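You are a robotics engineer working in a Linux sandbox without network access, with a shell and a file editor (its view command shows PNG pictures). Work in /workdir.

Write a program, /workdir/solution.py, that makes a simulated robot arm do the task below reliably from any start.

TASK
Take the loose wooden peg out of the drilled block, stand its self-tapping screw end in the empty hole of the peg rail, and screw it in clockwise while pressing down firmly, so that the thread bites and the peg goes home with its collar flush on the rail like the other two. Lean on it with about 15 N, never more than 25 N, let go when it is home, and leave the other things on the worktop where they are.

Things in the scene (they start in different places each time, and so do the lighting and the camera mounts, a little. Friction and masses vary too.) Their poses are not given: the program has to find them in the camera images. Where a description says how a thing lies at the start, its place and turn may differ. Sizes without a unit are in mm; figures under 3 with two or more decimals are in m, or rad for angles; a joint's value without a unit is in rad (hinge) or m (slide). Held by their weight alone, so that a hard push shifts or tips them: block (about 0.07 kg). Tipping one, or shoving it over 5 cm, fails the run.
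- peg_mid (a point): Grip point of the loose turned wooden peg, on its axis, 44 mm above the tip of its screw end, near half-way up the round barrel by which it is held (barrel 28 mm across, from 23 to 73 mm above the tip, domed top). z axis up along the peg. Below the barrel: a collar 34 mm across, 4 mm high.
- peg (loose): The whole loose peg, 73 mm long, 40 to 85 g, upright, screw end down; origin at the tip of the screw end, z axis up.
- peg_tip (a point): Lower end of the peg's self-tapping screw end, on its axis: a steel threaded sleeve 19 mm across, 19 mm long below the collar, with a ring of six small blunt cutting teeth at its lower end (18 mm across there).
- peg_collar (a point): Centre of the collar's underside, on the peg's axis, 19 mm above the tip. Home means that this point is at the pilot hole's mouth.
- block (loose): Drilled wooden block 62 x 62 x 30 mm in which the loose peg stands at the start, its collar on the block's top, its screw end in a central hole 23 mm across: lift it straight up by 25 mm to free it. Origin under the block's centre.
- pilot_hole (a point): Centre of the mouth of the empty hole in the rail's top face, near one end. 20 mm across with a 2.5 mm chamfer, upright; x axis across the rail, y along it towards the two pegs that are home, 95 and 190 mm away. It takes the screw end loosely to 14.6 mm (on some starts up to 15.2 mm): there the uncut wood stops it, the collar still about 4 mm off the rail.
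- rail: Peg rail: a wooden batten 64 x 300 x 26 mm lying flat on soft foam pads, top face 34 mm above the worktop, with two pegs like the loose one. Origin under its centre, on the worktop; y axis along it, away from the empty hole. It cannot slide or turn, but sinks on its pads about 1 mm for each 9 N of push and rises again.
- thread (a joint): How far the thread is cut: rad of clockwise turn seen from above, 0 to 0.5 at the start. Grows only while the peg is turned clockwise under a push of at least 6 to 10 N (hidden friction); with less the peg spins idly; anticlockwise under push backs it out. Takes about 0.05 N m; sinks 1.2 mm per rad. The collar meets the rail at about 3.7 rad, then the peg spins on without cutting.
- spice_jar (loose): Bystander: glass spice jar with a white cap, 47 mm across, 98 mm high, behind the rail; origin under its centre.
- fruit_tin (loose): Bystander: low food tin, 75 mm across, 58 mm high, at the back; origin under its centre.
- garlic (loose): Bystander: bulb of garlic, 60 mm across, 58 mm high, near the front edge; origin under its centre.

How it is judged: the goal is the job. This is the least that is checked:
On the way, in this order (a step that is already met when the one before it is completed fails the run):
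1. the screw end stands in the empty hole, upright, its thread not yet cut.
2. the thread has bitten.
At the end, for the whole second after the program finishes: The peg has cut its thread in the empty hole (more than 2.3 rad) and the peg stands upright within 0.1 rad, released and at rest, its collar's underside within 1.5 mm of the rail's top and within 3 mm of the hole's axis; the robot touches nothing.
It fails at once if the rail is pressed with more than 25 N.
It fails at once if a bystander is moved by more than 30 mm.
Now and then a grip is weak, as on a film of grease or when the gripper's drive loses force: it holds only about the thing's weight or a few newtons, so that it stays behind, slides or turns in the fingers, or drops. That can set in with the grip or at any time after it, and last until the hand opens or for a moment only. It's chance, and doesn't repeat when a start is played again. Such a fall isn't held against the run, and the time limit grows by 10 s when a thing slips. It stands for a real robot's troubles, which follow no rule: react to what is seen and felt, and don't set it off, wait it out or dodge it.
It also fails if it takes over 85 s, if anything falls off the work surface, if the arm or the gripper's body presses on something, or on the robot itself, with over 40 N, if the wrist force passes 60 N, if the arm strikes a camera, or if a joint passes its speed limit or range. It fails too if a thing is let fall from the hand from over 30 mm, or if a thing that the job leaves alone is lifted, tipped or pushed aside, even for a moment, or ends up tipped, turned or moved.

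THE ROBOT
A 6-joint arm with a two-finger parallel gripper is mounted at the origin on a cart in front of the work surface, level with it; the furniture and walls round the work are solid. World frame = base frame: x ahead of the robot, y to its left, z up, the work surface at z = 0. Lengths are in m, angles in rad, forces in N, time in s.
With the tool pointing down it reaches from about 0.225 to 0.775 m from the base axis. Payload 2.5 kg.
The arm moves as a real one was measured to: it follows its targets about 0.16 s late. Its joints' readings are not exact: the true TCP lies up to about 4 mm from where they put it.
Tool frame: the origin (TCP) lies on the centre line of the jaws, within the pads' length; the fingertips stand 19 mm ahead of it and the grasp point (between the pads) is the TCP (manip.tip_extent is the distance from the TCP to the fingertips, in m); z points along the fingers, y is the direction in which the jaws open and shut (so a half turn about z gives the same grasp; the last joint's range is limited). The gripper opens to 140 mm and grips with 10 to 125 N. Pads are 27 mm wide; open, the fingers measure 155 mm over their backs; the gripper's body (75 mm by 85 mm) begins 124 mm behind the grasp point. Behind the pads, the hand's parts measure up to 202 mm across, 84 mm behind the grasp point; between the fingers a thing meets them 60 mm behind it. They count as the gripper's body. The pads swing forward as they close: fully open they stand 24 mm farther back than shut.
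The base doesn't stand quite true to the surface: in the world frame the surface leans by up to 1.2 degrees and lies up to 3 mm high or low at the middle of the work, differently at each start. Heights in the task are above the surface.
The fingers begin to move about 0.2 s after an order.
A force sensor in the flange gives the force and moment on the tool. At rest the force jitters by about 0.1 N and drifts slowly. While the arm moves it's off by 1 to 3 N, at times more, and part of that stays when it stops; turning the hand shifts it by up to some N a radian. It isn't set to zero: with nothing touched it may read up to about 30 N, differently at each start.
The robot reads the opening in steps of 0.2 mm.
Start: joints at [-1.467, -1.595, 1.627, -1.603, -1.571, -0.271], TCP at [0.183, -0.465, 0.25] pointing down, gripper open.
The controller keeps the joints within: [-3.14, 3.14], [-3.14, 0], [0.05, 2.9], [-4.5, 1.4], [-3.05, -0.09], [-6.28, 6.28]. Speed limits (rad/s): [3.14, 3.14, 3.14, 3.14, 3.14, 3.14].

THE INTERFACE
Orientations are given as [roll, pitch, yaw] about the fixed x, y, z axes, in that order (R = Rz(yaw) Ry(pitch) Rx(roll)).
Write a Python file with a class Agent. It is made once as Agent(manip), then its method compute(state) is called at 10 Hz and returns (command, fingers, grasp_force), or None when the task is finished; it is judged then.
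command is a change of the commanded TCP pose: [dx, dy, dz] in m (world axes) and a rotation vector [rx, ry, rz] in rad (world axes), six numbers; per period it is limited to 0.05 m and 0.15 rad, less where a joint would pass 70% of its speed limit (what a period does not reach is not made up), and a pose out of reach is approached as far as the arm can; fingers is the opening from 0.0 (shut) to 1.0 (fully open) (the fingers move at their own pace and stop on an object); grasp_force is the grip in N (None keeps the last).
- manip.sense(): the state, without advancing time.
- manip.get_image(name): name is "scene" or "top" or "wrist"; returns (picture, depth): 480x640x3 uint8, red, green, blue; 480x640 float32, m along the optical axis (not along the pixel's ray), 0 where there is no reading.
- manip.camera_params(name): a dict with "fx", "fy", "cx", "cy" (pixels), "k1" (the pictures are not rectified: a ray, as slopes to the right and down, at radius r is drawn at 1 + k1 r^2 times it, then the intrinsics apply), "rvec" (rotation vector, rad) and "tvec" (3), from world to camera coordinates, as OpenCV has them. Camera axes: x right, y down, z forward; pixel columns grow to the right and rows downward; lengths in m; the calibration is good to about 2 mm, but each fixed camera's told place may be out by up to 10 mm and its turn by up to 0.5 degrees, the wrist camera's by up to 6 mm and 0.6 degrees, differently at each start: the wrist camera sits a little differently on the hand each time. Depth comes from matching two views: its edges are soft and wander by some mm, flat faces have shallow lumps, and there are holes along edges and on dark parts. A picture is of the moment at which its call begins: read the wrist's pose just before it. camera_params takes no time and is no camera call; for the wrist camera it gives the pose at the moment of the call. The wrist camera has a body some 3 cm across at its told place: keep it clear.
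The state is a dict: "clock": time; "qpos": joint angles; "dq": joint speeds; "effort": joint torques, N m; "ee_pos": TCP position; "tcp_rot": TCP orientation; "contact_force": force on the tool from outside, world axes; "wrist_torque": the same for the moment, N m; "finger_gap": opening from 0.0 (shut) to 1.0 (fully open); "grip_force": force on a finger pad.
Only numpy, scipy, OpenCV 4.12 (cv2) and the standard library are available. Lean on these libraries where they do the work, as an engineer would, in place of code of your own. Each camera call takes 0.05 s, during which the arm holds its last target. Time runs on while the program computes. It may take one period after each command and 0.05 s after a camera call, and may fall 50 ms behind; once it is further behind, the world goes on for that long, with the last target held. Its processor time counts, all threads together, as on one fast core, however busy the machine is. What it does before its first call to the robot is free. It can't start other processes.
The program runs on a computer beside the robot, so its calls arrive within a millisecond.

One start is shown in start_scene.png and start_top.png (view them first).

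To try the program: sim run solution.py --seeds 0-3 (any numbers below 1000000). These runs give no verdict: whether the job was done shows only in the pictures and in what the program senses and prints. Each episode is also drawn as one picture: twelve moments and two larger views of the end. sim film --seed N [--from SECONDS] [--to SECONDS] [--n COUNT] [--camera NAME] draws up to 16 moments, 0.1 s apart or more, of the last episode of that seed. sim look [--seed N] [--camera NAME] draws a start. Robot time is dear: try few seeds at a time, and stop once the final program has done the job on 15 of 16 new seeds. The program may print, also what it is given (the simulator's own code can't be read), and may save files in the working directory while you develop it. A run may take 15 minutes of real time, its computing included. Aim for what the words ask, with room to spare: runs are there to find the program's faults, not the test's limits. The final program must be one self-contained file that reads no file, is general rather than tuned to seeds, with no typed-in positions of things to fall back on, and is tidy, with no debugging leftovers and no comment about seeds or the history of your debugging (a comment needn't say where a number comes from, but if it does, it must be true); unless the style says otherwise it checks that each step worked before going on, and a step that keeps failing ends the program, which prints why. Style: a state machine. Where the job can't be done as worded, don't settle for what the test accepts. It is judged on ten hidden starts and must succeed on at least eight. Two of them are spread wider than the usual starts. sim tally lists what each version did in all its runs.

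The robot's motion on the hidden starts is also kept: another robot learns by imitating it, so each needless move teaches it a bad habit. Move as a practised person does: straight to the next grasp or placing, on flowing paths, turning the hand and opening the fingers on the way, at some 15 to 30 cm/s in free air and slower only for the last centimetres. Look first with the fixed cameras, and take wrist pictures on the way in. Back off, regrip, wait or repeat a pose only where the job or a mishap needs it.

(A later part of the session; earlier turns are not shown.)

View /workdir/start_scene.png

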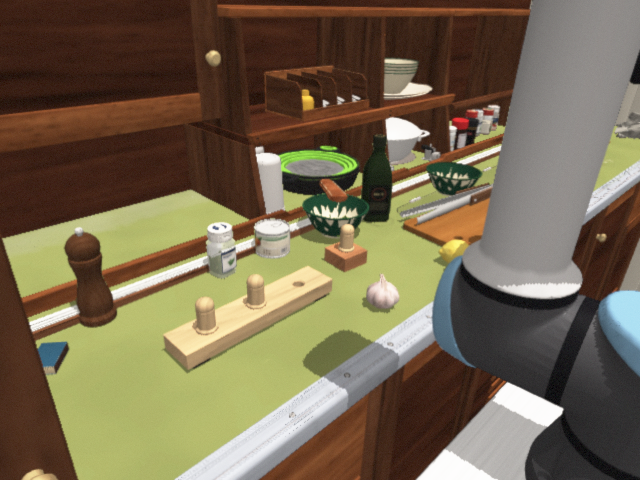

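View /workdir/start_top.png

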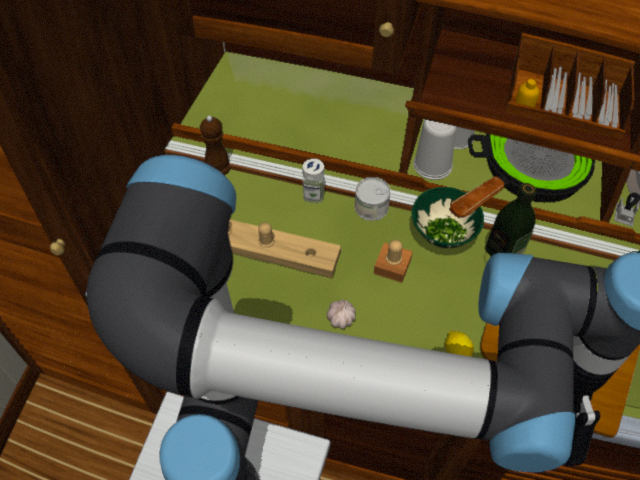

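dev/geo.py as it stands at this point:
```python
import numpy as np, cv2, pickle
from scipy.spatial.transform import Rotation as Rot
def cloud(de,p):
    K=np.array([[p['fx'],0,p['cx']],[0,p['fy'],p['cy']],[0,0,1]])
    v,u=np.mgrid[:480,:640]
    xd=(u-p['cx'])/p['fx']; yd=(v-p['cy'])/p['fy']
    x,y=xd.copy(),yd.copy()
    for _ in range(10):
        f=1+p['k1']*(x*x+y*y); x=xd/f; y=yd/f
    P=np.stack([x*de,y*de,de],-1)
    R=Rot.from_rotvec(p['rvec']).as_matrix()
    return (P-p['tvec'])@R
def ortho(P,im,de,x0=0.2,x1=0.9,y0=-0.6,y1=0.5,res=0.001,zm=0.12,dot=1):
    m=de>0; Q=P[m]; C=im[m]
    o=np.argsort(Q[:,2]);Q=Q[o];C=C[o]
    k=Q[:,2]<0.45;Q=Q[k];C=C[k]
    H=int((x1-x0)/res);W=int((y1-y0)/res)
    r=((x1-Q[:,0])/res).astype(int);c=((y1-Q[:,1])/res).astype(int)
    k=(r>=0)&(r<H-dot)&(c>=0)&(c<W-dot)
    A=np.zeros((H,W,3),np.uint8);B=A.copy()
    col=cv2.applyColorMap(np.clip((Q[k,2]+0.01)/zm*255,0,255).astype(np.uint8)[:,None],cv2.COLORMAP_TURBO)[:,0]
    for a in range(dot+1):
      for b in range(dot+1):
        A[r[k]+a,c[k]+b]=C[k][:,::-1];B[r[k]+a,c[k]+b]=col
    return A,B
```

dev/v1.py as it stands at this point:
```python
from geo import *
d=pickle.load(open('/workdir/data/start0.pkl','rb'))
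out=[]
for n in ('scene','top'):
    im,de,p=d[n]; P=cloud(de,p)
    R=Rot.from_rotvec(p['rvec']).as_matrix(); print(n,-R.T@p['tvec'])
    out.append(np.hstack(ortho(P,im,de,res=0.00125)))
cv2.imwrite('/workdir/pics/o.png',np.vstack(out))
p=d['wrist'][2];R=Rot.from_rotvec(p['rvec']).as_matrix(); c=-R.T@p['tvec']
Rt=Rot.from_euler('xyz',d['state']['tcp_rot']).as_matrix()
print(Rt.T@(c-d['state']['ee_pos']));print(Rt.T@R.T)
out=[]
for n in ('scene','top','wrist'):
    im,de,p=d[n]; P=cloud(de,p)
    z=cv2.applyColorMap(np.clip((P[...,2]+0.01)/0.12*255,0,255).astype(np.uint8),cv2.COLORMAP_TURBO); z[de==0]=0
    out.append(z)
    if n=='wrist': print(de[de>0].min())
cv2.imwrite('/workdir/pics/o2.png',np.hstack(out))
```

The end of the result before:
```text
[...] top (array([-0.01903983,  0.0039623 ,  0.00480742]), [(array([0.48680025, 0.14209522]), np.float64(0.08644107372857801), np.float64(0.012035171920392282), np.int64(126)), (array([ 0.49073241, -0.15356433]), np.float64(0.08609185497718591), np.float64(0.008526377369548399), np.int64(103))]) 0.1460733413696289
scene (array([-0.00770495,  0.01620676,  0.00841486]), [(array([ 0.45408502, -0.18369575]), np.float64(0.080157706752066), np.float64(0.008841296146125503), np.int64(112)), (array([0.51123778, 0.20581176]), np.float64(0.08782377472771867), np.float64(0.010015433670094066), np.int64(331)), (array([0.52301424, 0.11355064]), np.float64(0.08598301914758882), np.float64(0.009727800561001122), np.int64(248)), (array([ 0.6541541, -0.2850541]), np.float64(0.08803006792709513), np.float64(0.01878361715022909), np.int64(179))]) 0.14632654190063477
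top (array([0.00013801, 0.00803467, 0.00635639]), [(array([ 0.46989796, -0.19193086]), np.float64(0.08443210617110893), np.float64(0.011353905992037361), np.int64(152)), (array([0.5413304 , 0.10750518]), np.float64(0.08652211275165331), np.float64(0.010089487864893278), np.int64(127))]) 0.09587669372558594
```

```bash
cd /workdir; sed -i 's/sp<0.02:/sp<0.014:/' dev/explore.py; sim run dev/explore.py --seeds 1; ls data pics
```

```text
seed 1: ran (24.9 s)
  peaks (forces smoothed over 0.04 s; joint_speed as a share of its limit): {'wrist_N': 4.64, 'joint_speed': 0.47}
  printed:
    [-0.01762739  0.0017753   0.00317527] [(array([0.46908326, 0.22966317]), np.float64(0.0876481843761257), np.float64(0.009926678917559646), np.int64(345)), (array([0.49892881, 0.14049103]), np.float64(0.08876522825025236), np.float64(0.01024158775306166), np.int64(277)), (array([ 0.50574728, -0.15831229]), np.float64(0.08218931959445955), np.float64(0.008433167418017272), np.int64(114))]
    [ 0.50314905 -0.16518095] 0.08541340670708378 -0.006117796090577833
seed 1 drawn, picture: /workdir/pics/film_3_1.png
1 run
data:
ex103191784.pkl
start0.pkl
start1.pkl

pics:
film_3_1.png
look_1.png
look_2.png
look_3.png
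look_4.png
look_5.png
o.png
o2.png
```

```bash
cd /workdir/dev; cat > v2.py <<'E'
from geo import *
import glob
np.set_printoptions(precision=3,suppress=True,linewidth=200)
log,pics=pickle.load(open(glob.glob('/workdir/data/ex*')[0],'rb'))
W=[p for p in pics if p[0]=='wrist']
T=[]
for i,(n,st,p,im,de) in enumerate(W):
    a=im[...,::-1].copy(); cv2.putText(a,'%d %.2f'%(i,st['clock']),(5,25),0,0.8,(0,0,255),2); T.append(cv2.resize(a,(400,300),interpolation=cv2.INTER_AREA))
while len(T)%5: T.append(T[0]*0)
cv2.imwrite('/workdir/pics/o.png',np.vstack([np.hstack(T[i:i+5]) for i in range(0,len(T),5)]))
for i,(st,p,y) in enumerate(log):
    R=Rot.from_euler('xyz',st['tcp_rot']).as_matrix()
    if i%2==0: print('%.2f'%st['clock'],(p-st['ee_pos'])*1000,'%.2f %.2f'%(y,st['qpos'][5]),st['contact_force'],R.T@st['contact_force'],R.T@st['wrist_torque'],'%.1f %.1f'%(st['finger_gap']*140,st['grip_force']),st['effort'][[1,2,5]])
E
python3 v2.py
```

View /workdir/pics/o.png

View /workdir/pics/film_3_1.png

```text
0.00 [ 0.176  0.162 -0.062] -1.20 -0.27 [ 0.828 -6.004 -2.63 ] [5.89  1.427 2.63 ] [ 0.001 -0.028 -0.01 ] 140.0 0.0 [-22.536 -23.669   0.049]
0.35 [ 4.     3.688 -1.42 ] -1.18 -0.27 [ 0.671 -5.823 -2.238] [5.663 1.513 2.238] [-0.026  0.008 -0.007] 140.0 0.0 [-22.906 -23.333  -0.115]
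0.60 [13.237 12.223 -4.694] -1.12 -0.28 [ 0.619 -6.311 -2.751] [6.068 1.842 2.752] [-0.04   0.002  0.014] 80.1 0.0 [-23.319 -22.714  -0.061]
0.80 [26.915 24.931 -9.543] -1.01 -0.30 [ 0.255 -6.747 -2.28 ] [6.216 2.635 2.28 ] [-0.065  0.024 -0.021] 70.1 0.0 [-22.814 -22.519  -0.016]
1.05 [ 36.879  34.286 -13.179] -0.85 -0.35 [-0.356 -6.548 -1.264] [5.402 3.718 1.265] [-0.125  0.014  0.01 ] 70.1 0.0 [-21.866 -21.98   -0.161]
1.25 [ 50.368  47.187 -18.023] -0.66 -0.41 [ 1.306 -5.418 -2.087] [5.037 2.385 2.088] [-0.062  0.003  0.007] 70.1 0.0 [-19.757 -23.123  -0.065]
1.50 [ 51.413  48.229 -18.453] -0.45 -0.49 [ 1.215 -5.124 -2.785] [4.182 3.199 2.785] [-0.118 -0.046  0.018] 70.1 0.0 [-18.094 -22.778  -0.151]
1.70 [ 57.625  54.517 -20.659] -0.24 -0.56 [ 0.575 -4.797 -3.334] [2.811 3.93  3.334] [-0.028 -0.023  0.025] 70.1 0.0 [-17.584 -24.248  -0.009]
1.95 [ 47.911  45.125 -17.19 ] -0.04 -0.64 [ 3.574 -1.908 -3.282] [3.948 0.91  3.281] [-0.035 -0.074  0.01 ] 70.1 0.0 [-18.18  -23.809  -0.071]
2.15 [ 44.546  42.164 -16.076] 0.11 -0.70 [ 2.84   0.341 -3.3  ] [ 2.797 -0.6    3.3  ] [ 0.03  -0.013  0.014] 70.1 0.0 [-21.026 -23.787   0.031]
2.40 [ 28.374  26.583 -10.139] 0.22 -0.77 [ 2.393 -2.111 -1.124] [2.19  2.321 1.123] [-0.006 -0.054 -0.005] 70.1 0.0 [-23.392 -23.457  -0.16 ]
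2.60 [18.926 17.765 -6.812] 0.28 -0.82 [ 1.62  0.21 -2.36] [1.63  0.106 2.36 ] [0.027 0.026 0.003] 70.1 0.0 [-26.382 -22.701   0.105]
2.85 [ 5.957  5.482 -2.122] 0.30 -0.85 [ 2.361 -0.582 -2.385] [2.118 1.195 2.384] [ 0.01  -0.009  0.013] 70.1 0.0 [-27.439 -22.52    0.123]
3.05 [ 1.245  1.123 -0.416] 0.30 -0.86 [ 1.952 -0.764 -2.755] [1.647 1.297 2.755] [ 0.018  0.005 -0.006] 70.1 0.0 [-27.809 -22.564   0.009]
3.25 [ 0.12   0.101 -0.04 ] 0.30 -0.86 [ 2.171 -0.146 -2.791] [2.031 0.78  2.791] [ 0.004 -0.025 -0.003] 70.1 0.0 [-27.422 -22.645   0.003]
3.45 [-0.029 -0.011 -0.362] 0.30 -0.86 [ 1.518 -0.024 -2.497] [1.443 0.471 2.497] [ 0.006 -0.05   0.004] 70.1 0.0 [-27.302 -22.691  -0.069]
3.70 [-0.762 -0.146 -6.921] 0.30 -0.86 [ 1.689 -0.537 -2.764] [1.455 1.012 2.765] [ 0.01  -0.023  0.013] 70.1 0.0 [-26.763 -21.936   0.063]
3.95 [ -1.924  -0.477 -17.769] 0.30 -0.86 [ 1.326 -0.51  -2.926] [1.116 0.879 2.926] [ 0.035 -0.017  0.007] 70.1 0.0 [-26.082 -20.99   -0.071]
4.15 [ -2.939  -0.598 -25.948] 0.30 -0.87 [ 2.315 -0.616 -1.658] [2.029 1.272 1.659] [-0.002 -0.012 -0.011] 70.1 0.0 [-26.497 -21.279  -0.051]
4.40 [ -2.175  -0.519 -19.907] 0.30 -0.87 [ 1.687 -0.144 -1.287] [1.57  0.636 1.286] [ 0.005 -0.009  0.005] 70.1 0.0 [-27.12  -21.209   0.004]
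4.60 [ -1.227  -0.295 -11.274] 0.30 -0.87 [ 2.594 -0.685 -1.935] [2.276 1.421 1.935] [-0.002 -0.027  0.001] 70.1 0.0 [-28.794 -22.559   0.06 ]
4.85 [-0.096 -0.062 -1.385] 0.30 -0.87 [ 2.49  -0.183 -2.205] [2.326 0.911 2.204] [-0.004 -0.022  0.001] 70.1 0.0 [-28.845 -21.931   0.001]
5.05 [-0.008 -0.006 -0.139] 0.30 -0.87 [ 1.869 -0.488 -2.107] [1.641 1.019 2.107] [ 0.012 -0.009  0.023] 70.1 0.0 [-28.321 -21.184   0.013]
5.30 [ 0.002  0.007 -0.006] 0.30 -0.87 [ 2.139 -0.526 -2.102] [1.888 1.134 2.102] [ 0.007 -0.017  0.014] 70.1 0.0 [-28.164 -21.127  -0.   ]
5.50 [-0.    -0.007 -0.001] 0.30 -0.87 [ 2.148 -0.563 -2.118] [1.886 1.173 2.118] [ 0.007 -0.015 -0.009] 47.7 0.0 [-28.164 -21.196  -0.071]
5.70 [-0.195  0.139 -0.288] 0.30 -0.87 [ 1.525 -0.331  1.251] [ 1.36   0.768 -1.25 ] [ 0.044 -0.1   -0.013] 25.5 58.4 [-26.415 -19.673  -0.026]
5.90 [-0.188  0.146 -0.278] 0.30 -0.87 [ 1.468 -0.273  1.396] [ 1.323  0.695 -1.395] [ 0.047 -0.106  0.016] 25.5 58.4 [-26.414 -19.739   0.006]
6.10 [-0.182  0.134 -0.272] 0.30 -0.87 [ 1.221 -0.243  1.627] [ 1.095  0.594 -1.627] [ 0.048 -0.095  0.001] 25.5 58.4 [-26.528 -19.683   0.03 ]
6.30 [-0.19   0.14  -0.278] 0.30 -0.87 [ 1.492 -0.418  1.283] [ 1.302  0.841 -1.282] [ 0.054 -0.097  0.002] 25.5 58.4 [-26.429 -19.675   0.012]
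6.55 [-0.162  0.125  5.888] 0.30 -0.87 [ 2.108 -0.382 -1.11 ] [1.901 0.987 1.112] [-0.12   0.057 -0.001] 25.5 58.5 [-27.722 -20.558   0.025]
6.75 [ 0.158 -0.078 25.42 ] 0.30 -0.87 [ 2.321 -0.488 -3.965] [2.075 1.154 3.963] [-0.051 -0.008  0.002] 25.5 58.5 [-30.875 -23.727  -0.016]
7.00 [ 0.055 -0.028 29.433] 0.30 -0.87 [ 1.723 -0.579 -4.013] [1.476 1.064 4.012] [ 0.012 -0.036  0.01 ] 25.5 58.5 [-29.121 -23.516   0.097]
7.20 [-0.17   0.117 12.621] 0.30 -0.87 [ 1.141 -0.149 -3.519] [1.046 0.479 3.52 ] [ 0.004 -0.026 -0.012] 25.5 58.5 [-25.376 -20.544   0.051]
7.45 [0.439 3.346 1.146] 0.31 -0.87 [ 1.921 -0.377 -3.173] [1.723 0.928 3.173] [-0.001 -0.055  0.008] 25.5 58.5 [-26.438 -21.896  -0.037]
7.70 [ 2.809 19.184  0.129] 0.37 -0.88 [ 1.832 -1.429 -3.206] [1.311 1.919 3.206] [-0.07  -0.067  0.026] 25.5 58.5 [-27.641 -22.437  -0.058]
7.95 [ 5.819 40.437  0.094] 0.49 -0.90 [ 2.917 -1.01  -2.41 ] [2.376 1.971 2.409] [-0.093 -0.086 -0.014] 25.5 58.5 [-27.569 -22.484  -0.137]
8.20 [ 7.855 55.642  0.091] 0.65 -0.95 [ 1.438  1.112 -4.466] [ 1.786 -0.347  4.465] [-0.062 -0.107  0.007] 25.5 58.5 [-26.818 -22.843  -0.028]
8.45 [ 8.065 58.148  0.061] 0.81 -1.01 [ 2.25   0.038 -3.828] [1.86  1.268 3.827] [-0.043 -0.099  0.005] 25.5 58.5 [-25.915 -23.343  -0.076]
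8.70 [ 6.459 46.891  0.041] 0.93 -1.07 [ 0.619  0.346 -4.479] [0.685 0.185 4.479] [ 0.012 -0.06  -0.019] 25.5 58.5 [-25.931 -23.321   0.034]
8.95 [ 3.685 26.519  0.052] 0.99 -1.13 [-0.678  1.322 -4.146] [ 0.615 -1.352  4.146] [ 0.056  0.001 -0.014] 25.5 58.5 [-26.951 -22.864   0.085]
9.20 [1.082 7.376 0.071] 1.00 -1.16 [ 0.361  1.785 -2.603] [ 1.681 -0.702  2.603] [ 0.061  0.014 -0.002] 25.5 58.5 [-27.608 -22.726   0.051]
9.45 [0.139 0.61  0.066] 1.00 -1.17 [-0.523  1.181 -3.299] [ 0.709 -1.079  3.299] [ 0.039 -0.017 -0.022] 25.5 58.5 [-27.695 -22.743   0.045]
9.65 [0.055 0.047 0.063] 1.00 -1.17 [-0.172  0.99  -3.284] [ 0.74  -0.68   3.284] [ 0.011 -0.036 -0.007] 25.5 58.5 [-27.762 -22.942  -0.051]
9.85 [ 0.053 -0.009  0.074] 1.00 -1.17 [-0.531  1.158 -3.097] [ 0.688 -1.072  3.097] [ 0.021 -0.041 -0.021] 25.5 58.5 [-27.727 -22.864  -0.045]
10.05 [0.045 0.003 0.059] 1.00 -1.17 [-0.438  1.346 -3.013] [ 0.896 -1.096  3.013] [ 0.005 -0.026  0.001] 25.5 58.5 [-27.614 -22.896  -0.035]
10.25 [ 0.053 -0.015  0.067] 1.00 -1.17 [-0.325  0.977 -3.224] [ 0.647 -0.801  3.224] [ 0.027 -0.044 -0.026] 25.5 58.5 [-27.607 -22.916   0.002]
10.50 [ 0.044 -0.001  0.065] 1.00 -1.17 [-0.481  1.064 -3.089] [ 0.635 -0.979  3.089] [ 0.022 -0.025 -0.01 ] 25.5 58.5 [-27.614 -22.891   0.014]
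10.70 [ 0.048 -0.006  0.072] 0.98 -1.16 [-0.278  1.025 -2.974] [ 0.711 -0.788  2.974] [ 0.02  -0.036 -0.036] 25.5 58.5 [-27.638 -22.868   0.058]
10.90 [ 0.052 -0.009  0.061] 0.95 -1.15 [ 0.095  1.168 -2.852] [ 1.028 -0.563  2.852] [ 0.003 -0.048 -0.016] 25.5 58.5 [-27.691 -22.836   0.083]
11.10 [ 0.045 -0.001  0.071] 0.89 -1.13 [-0.248  1.08  -3.177] [ 0.742 -0.822  3.177] [ 0.017 -0.042 -0.025] 25.5 58.5 [-27.566 -22.817   0.143]
11.30 [ 0.048 -0.002  0.066] 0.80 -1.07 [-0.319  1.137 -3.469] [ 0.699 -0.951  3.469] [ 0.016 -0.049 -0.027] 25.5 58.5 [-27.74  -22.864   0.093]
11.50 [ 0.048 -0.008  0.06 ] 0.68 -0.99 [ 0.3    0.521 -3.573] [ 0.587 -0.132  3.573] [ 0.007 -0.035 -0.015] 25.5 58.5 [-27.759 -22.85    0.21 ]
11.70 [ 0.043 -0.007  0.054] 0.52 -0.88 [ 0.152  0.323 -4.21 ] [ 0.326 -0.145  4.21 ] [-0.    -0.04   0.009] 25.5 58.5 [-27.647 -22.851   0.229]
11.95 [ 0.043 -0.008  0.06 ] 0.33 -0.72 [ 1.667 -0.259 -2.727] [1.278 1.101 2.727] [-0.    -0.052  0.009] 25.5 58.5 [-27.678 -22.921   0.363]
12.15 [ 0.053 -0.015  0.067] 0.12 -0.55 [ 1.865 -0.164 -3.956] [1.67  0.849 3.955] [ 0.005 -0.025  0.012] 25.5 58.5 [-27.689 -22.93    0.255]
12.35 [ 0.044 -0.004  0.06 ] -0.13 -0.34 [ 2.912 -1.488 -3.915] [2.613 1.967 3.914] [ 0.013 -0.048  0.005] 25.5 58.5 [-27.713 -22.936   0.194]
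12.55 [ 0.053 -0.015  0.067] -0.40 -0.10 [ 3.247 -1.889 -2.089] [3.363 1.674 2.088] [ 0.018 -0.02   0.024] 25.5 58.5 [-27.622 -22.915   0.197]
12.75 [ 0.047 -0.008  0.062] -0.68 0.16 [ 1.455 -4.186 -2.298] [2.72  3.499 2.298] [ 0.011 -0.036  0.024] 25.5 58.6 [-27.72  -22.888   0.092]
12.95 [0.047 0.002 0.062] -0.98 0.44 [ 2.876 -3.764 -1.97 ] [4.507 1.457 1.969] [ 0.002 -0.017  0.015] 25.5 58.6 [-27.704 -22.856   0.052]
13.15 [ 0.048 -0.015  0.068] -1.27 0.73 [ 1.423 -4.212 -2.35 ] [4.18  1.515 2.35 ] [ 0.008 -0.013  0.014] 25.5 58.6 [-27.786 -22.843   0.06 ]
13.40 [ 0.048 -0.004  0.068] -1.57 1.04 [ 0.853 -6.706 -3.498] [6.574 1.575 3.497] [ 0.01  -0.01  -0.011] 25.5 58.6 [-27.736 -22.893   0.23 ]
13.60 [ 0.052 -0.005  0.063] -1.86 1.33 [-0.364 -7.591 -3.57 ] [7.541 0.938 3.57 ] [ 0.015 -0.021 -0.033] 25.5 58.6 [-27.722 -22.917   0.064]
13.80 [ 0.046 -0.012  0.062] -2.14 1.62 [-0.741 -8.181 -3.719] [ 8.151 -1.022  3.719] [ 0.016  0.003 -0.044] 25.5 58.6 [-27.576 -22.886  -0.034]
14.00 [ 0.051 -0.013  0.069] -2.40 1.90 [-2.339 -7.366 -3.252] [ 7.594 -1.438  3.252] [ 0.019 -0.002 -0.055] 25.5 58.6 [-27.714 -22.927  -0.021]
14.20 [ 0.051 -0.013  0.069] -2.63 2.16 [-2.757 -6.506 -1.955] [ 6.624 -2.46   1.955] [ 0.027 -0.02  -0.063] 25.5 58.6 [-27.666 -22.849  -0.061]
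14.40 [ 0.056 -0.014  0.068] -2.83 2.40 [-4.295 -5.558 -2.576] [ 6.628 -2.325  2.576] [ 0.031 -0.001 -0.062] 25.5 58.6 [-27.715 -22.91   -0.14 ]
14.60 [ 0.05  -0.006  0.063] -3.01 2.61 [-4.149 -4.585 -3.935] [ 5.509 -2.807  3.935] [ 0.019 -0.02  -0.082] 25.5 58.6 [-27.657 -22.927  -0.157]
14.85 [ 0.047 -0.008  0.062] -3.15 2.80 [-5.3   -4.222 -2.354] [ 5.952 -3.238  2.355] [ 0.033 -0.011 -0.074] 25.5 58.6 [-27.666 -22.915   0.062]
15.05 [ 0.046 -0.012  0.062] -3.25 2.94 [-5.712 -3.706 -3.276] [ 5.834 -3.511  3.277] [ 0.034 -0.003 -0.07 ] 25.5 58.6 [-27.695 -22.88   -0.125]
15.25 [ 0.047 -0.008  0.062] -3.33 3.06 [-5.599 -3.407 -4.052] [ 5.306 -3.846  4.053] [ 0.031 -0.026 -0.068] 25.5 58.6 [-27.771 -22.795  -0.225]
15.45 [ 0.049 -0.012  0.072] -3.37 3.14 [-5.745 -3.658 -3.129] [ 5.073 -4.543  3.13 ] [ 0.047 -0.016 -0.097] 25.5 58.6 [-27.624 -22.909  -0.109]
15.65 [ 0.048 -0.012  0.066] -3.39 3.19 [-5.986 -3.159 -3.796] [ 5.166 -4.372  3.797] [ 0.032 -0.017 -0.102] 25.5 58.6 [-27.713 -22.828  -0.088]
15.85 [ 0.043 -0.011  0.067] -3.40 3.22 [-5.9   -2.745 -3.219] [ 5.057 -4.096  3.22 ] [ 0.044 -0.022 -0.094] 25.5 58.6 [-27.698 -22.79   -0.031]
16.05 [ 0.049 -0.012  0.072] -3.40 3.23 [-6.115 -2.865 -3.41 ] [ 5.19  -4.32   3.411] [ 0.031 -0.024 -0.081] 25.5 58.6 [-27.634 -22.926  -0.011]
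16.25 [ 0.041 -0.001  0.056] -3.40 3.23 [-6.125 -3.078 -3.406] [ 5.135 -4.54   3.407] [ 0.043 -0.006 -0.097] 25.5 58.6 [-27.699 -22.91   -0.032]
16.45 [ 0.047 -0.002  0.062] -3.40 3.23 [-5.956 -3.055 -3.325] [ 4.977 -4.475  3.326] [ 0.033 -0.014 -0.09 ] 25.5 58.6 [-27.724 -22.832   0.035]
16.65 [ 0.045 -0.009  0.062] -3.40 3.23 [-5.97  -2.958 -3.266] [ 5.016 -4.385  3.267] [ 0.032 -0.011 -0.086] 25.5 58.6 [-27.665 -22.885  -0.031]
16.85 [ 0.047 -0.012  0.068] -3.40 3.23 [-6.318 -2.985 -3.227] [ 5.344 -4.501  3.228] [ 0.041 -0.015 -0.104] 25.5 58.6 [-27.702 -22.848  -0.021]
17.05 [ 0.049 -0.008  0.066] -3.40 3.23 [-6.135 -3.054 -3.165] [ 5.151 -4.521  3.166] [ 0.029 -0.002 -0.089] 25.5 58.6 [-27.611 -22.993   0.021]
17.30 [ 0.048 -0.008  0.06 ] -3.39 3.23 [-6.442 -2.76  -3.401] [ 5.524 -4.313  3.402] [ 0.036 -0.018 -0.079] 25.5 58.6 [-27.636 -22.924  -0.061]
17.50 [ 0.047 -0.002  0.062] -3.37 3.23 [-5.823 -2.936 -3.534] [ 4.901 -4.301  3.535] [ 0.033 -0.023 -0.099] 25.5 58.6 [-27.714 -22.855  -0.076]
17.70 [ 0.046 -0.006  0.062] -3.33 3.21 [-5.566 -2.378 -3.755] [ 4.859 -3.609  3.756] [ 0.047 -0.027 -0.089] 25.5 58.6 [-27.723 -22.865  -0.084]
17.90 [ 0.053 -0.003  0.074] -3.25 3.17 [-5.228 -2.647 -3.321] [ 4.614 -3.612  3.322] [ 0.041 -0.029 -0.089] 25.5 58.6 [-27.696 -22.802  -0.121]
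18.10 [ 0.053 -0.003  0.074] -3.15 3.10 [-4.863 -3.414 -3.267] [ 4.384 -4.009  3.268] [ 0.037 -0.032 -0.08 ] 25.5 58.6 [-27.682 -22.859  -0.173]
18.30 [ 0.053 -0.009  0.067] -3.01 3.01 [-5.018 -3.375 -3.403] [ 4.911 -3.527  3.404] [ 0.045 -0.01  -0.089] 25.5 58.5 [-27.689 -22.928  -0.188]
18.50 [ 0.052 -0.007  0.074] -2.83 2.88 [-5.955 -4.093 -2.59 ] [ 6.333 -3.477  2.591] [ 0.022 -0.012 -0.075] 25.5 58.5 [-27.733 -22.958  -0.208]
18.70 [ 0.053 -0.009  0.074] -2.63 2.71 [-4.776 -5.372 -2.955] [ 6.012 -3.939  2.956] [ 0.025 -0.013 -0.086] 25.5 58.5 [-27.706 -22.861  -0.116]
18.90 [ 0.046 -0.006  0.068] -2.40 2.52 [-4.512 -6.36  -2.435] [ 6.865 -3.698  2.436] [ 0.036 -0.01  -0.085] 25.5 58.5 [-27.745 -22.877  -0.221]
19.10 [ 0.051 -0.002  0.069] -2.14 2.29 [-3.917 -5.699 -3.764] [ 6.638 -1.939  3.764] [ 0.017 -0.002 -0.075] 25.5 58.5 [-27.658 -22.847  -0.115]
19.30 [ 0.047 -0.002  0.062] -1.86 2.04 [-2.977 -7.049 -4.245] [ 7.439 -1.793  4.246] [ 0.024  0.002 -0.052] 25.5 58.5 [-27.669 -22.878  -0.161]
19.50 [ 0.051 -0.009  0.057] -1.57 1.77 [-2.004 -6.393 -2.789] [ 6.687 -0.411  2.789] [ 0.006 -0.011 -0.042] 25.5 58.6 [-27.652 -22.885  -0.129]
19.70 [ 0.051 -0.009  0.063] -1.27 1.48 [-1.862 -8.121 -2.611] [8.243 1.216 2.611] [ 0.02  -0.016 -0.025] 25.5 58.6 [-27.746 -22.943  -0.109]
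19.90 [ 0.056 -0.01   0.068] -0.98 1.19 [ 0.153 -6.012 -3.43 ] [5.905 1.144 3.43 ] [ 0.009 -0.002 -0.024] 25.5 58.6 [-27.675 -22.869  -0.041]
20.10 [ 0.048 -0.015  0.062] -0.68 0.89 [ 0.806 -4.818 -4.297] [4.589 1.674 4.297] [ 0.007 -0.015  0.014] 25.5 58.6 [-27.704 -22.9    -0.03 ]
20.30 [ 0.047 -0.008  0.062] -0.40 0.59 [ 1.729 -4.851 -4.175] [4.594 2.328 4.175] [-0.009 -0.006  0.022] 25.5 58.6 [-27.698 -22.886  -0.041]
20.50 [ 0.053 -0.009  0.074] -0.13 0.31 [ 2.79  -3.247 -3.661] [3.962 1.621 3.66 ] [ 0.005 -0.03   0.005] 25.5 58.6 [-27.691 -22.889   0.009]
20.70 [ 0.049 -0.008  0.066] 0.12 0.03 [ 3.473 -2.373 -2.404] [3.877 1.631 2.403] [-0.005 -0.015  0.014] 25.5 58.6 [-27.648 -22.931   0.002]
20.90 [ 0.047 -0.004  0.055] 0.33 -0.22 [ 1.59  -3.592 -4.053] [1.41  3.666 4.053] [ 0.004 -0.034  0.011] 25.5 58.6 [-27.702 -22.925   0.083]
21.10 [0.044 0.003 0.067] 0.52 -0.44 [ 2.119 -0.767 -3.504] [1.831 1.314 3.504] [ 0.012 -0.047  0.037] 25.5 58.6 [-27.698 -22.822   0.048]
21.30 [ 0.049 -0.015  0.06 ] 0.68 -0.64 [ 1.854  0.058 -3.111] [1.679 0.791 3.111] [ 0.007 -0.012  0.001] 25.5 58.6 [-27.741 -22.898   0.2  ]
21.50 [ 0.044 -0.008  0.067] 0.80 -0.80 [ 0.329  0.387 -3.714] [ 0.495 -0.116  3.714] [ 0.016 -0.027 -0.012] 25.5 58.6 [-27.638 -22.873   0.192]
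21.70 [ 0.048 -0.008  0.06 ] 0.89 -0.93 [ 0.444  0.479 -2.754] [ 0.652 -0.035  2.754] [ 0.003 -0.033  0.   ] 25.5 58.6 [-27.695 -22.917   0.237]
21.90 [ 0.049 -0.019  0.072] 0.95 -1.03 [-0.659  0.409 -2.944] [-0.114 -0.767  2.945] [ 0.018 -0.039 -0.003] 25.5 58.6 [-27.623 -22.92    0.128]
22.10 [ 0.048 -0.006  0.066] 0.98 -1.10 [ 0.199  1.384 -3.118] [ 1.232 -0.661  3.118] [ 0.019 -0.026 -0.014] 25.5 58.6 [-27.729 -22.888   0.186]
22.30 [ 0.045 -0.008  0.065] 1.00 -1.14 [ 0.095  1.034 -2.97 ] [ 0.909 -0.501  2.97 ] [ 0.023 -0.04  -0.014] 25.5 58.6 [-27.661 -22.879   0.055]
22.50 [ 0.048 -0.008  0.06 ] 1.00 -1.16 [-0.602  1.023 -3.008] [ 0.529 -1.062  3.008] [ 0.025 -0.036  0.002] 25.5 58.6 [-27.673 -22.925   0.076]
22.70 [ 0.053 -0.003  0.065] 1.00 -1.17 [-0.6    0.959 -3.062] [ 0.482 -1.023  3.062] [ 0.008 -0.043 -0.01 ] 25.5 58.6 [-27.664 -22.801  -0.041]
22.90 [ 0.048 -0.008  0.06 ] 1.00 -1.17 [-0.27  1.33 -2.98] [ 0.973 -0.946  2.981] [ 0.018 -0.035 -0.029] 25.5 58.6 [-27.717 -22.926   0.057]
23.10 [ 0.044 -0.005  0.065] 1.00 -1.17 [-0.414  1.151 -3.003] [ 0.745 -0.97   3.004] [ 0.019 -0.036 -0.023] 25.5 58.6 [-27.66  -22.893  -0.024]
23.30 [ 0.044 -0.004  0.067] 1.00 -1.17 [-0.364  1.444 -3.183] [ 1.018 -1.086  3.183] [ 0.017 -0.032 -0.024] 25.5 58.6 [-27.743 -22.827   0.041]
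23.50 [ 0.049 -0.008  0.066] 1.00 -1.17 [-0.697  1.392 -2.972] [ 0.795 -1.338  2.972] [ 0.012 -0.032 -0.009] 25.5 58.6 [-27.681 -22.907   0.026]
```

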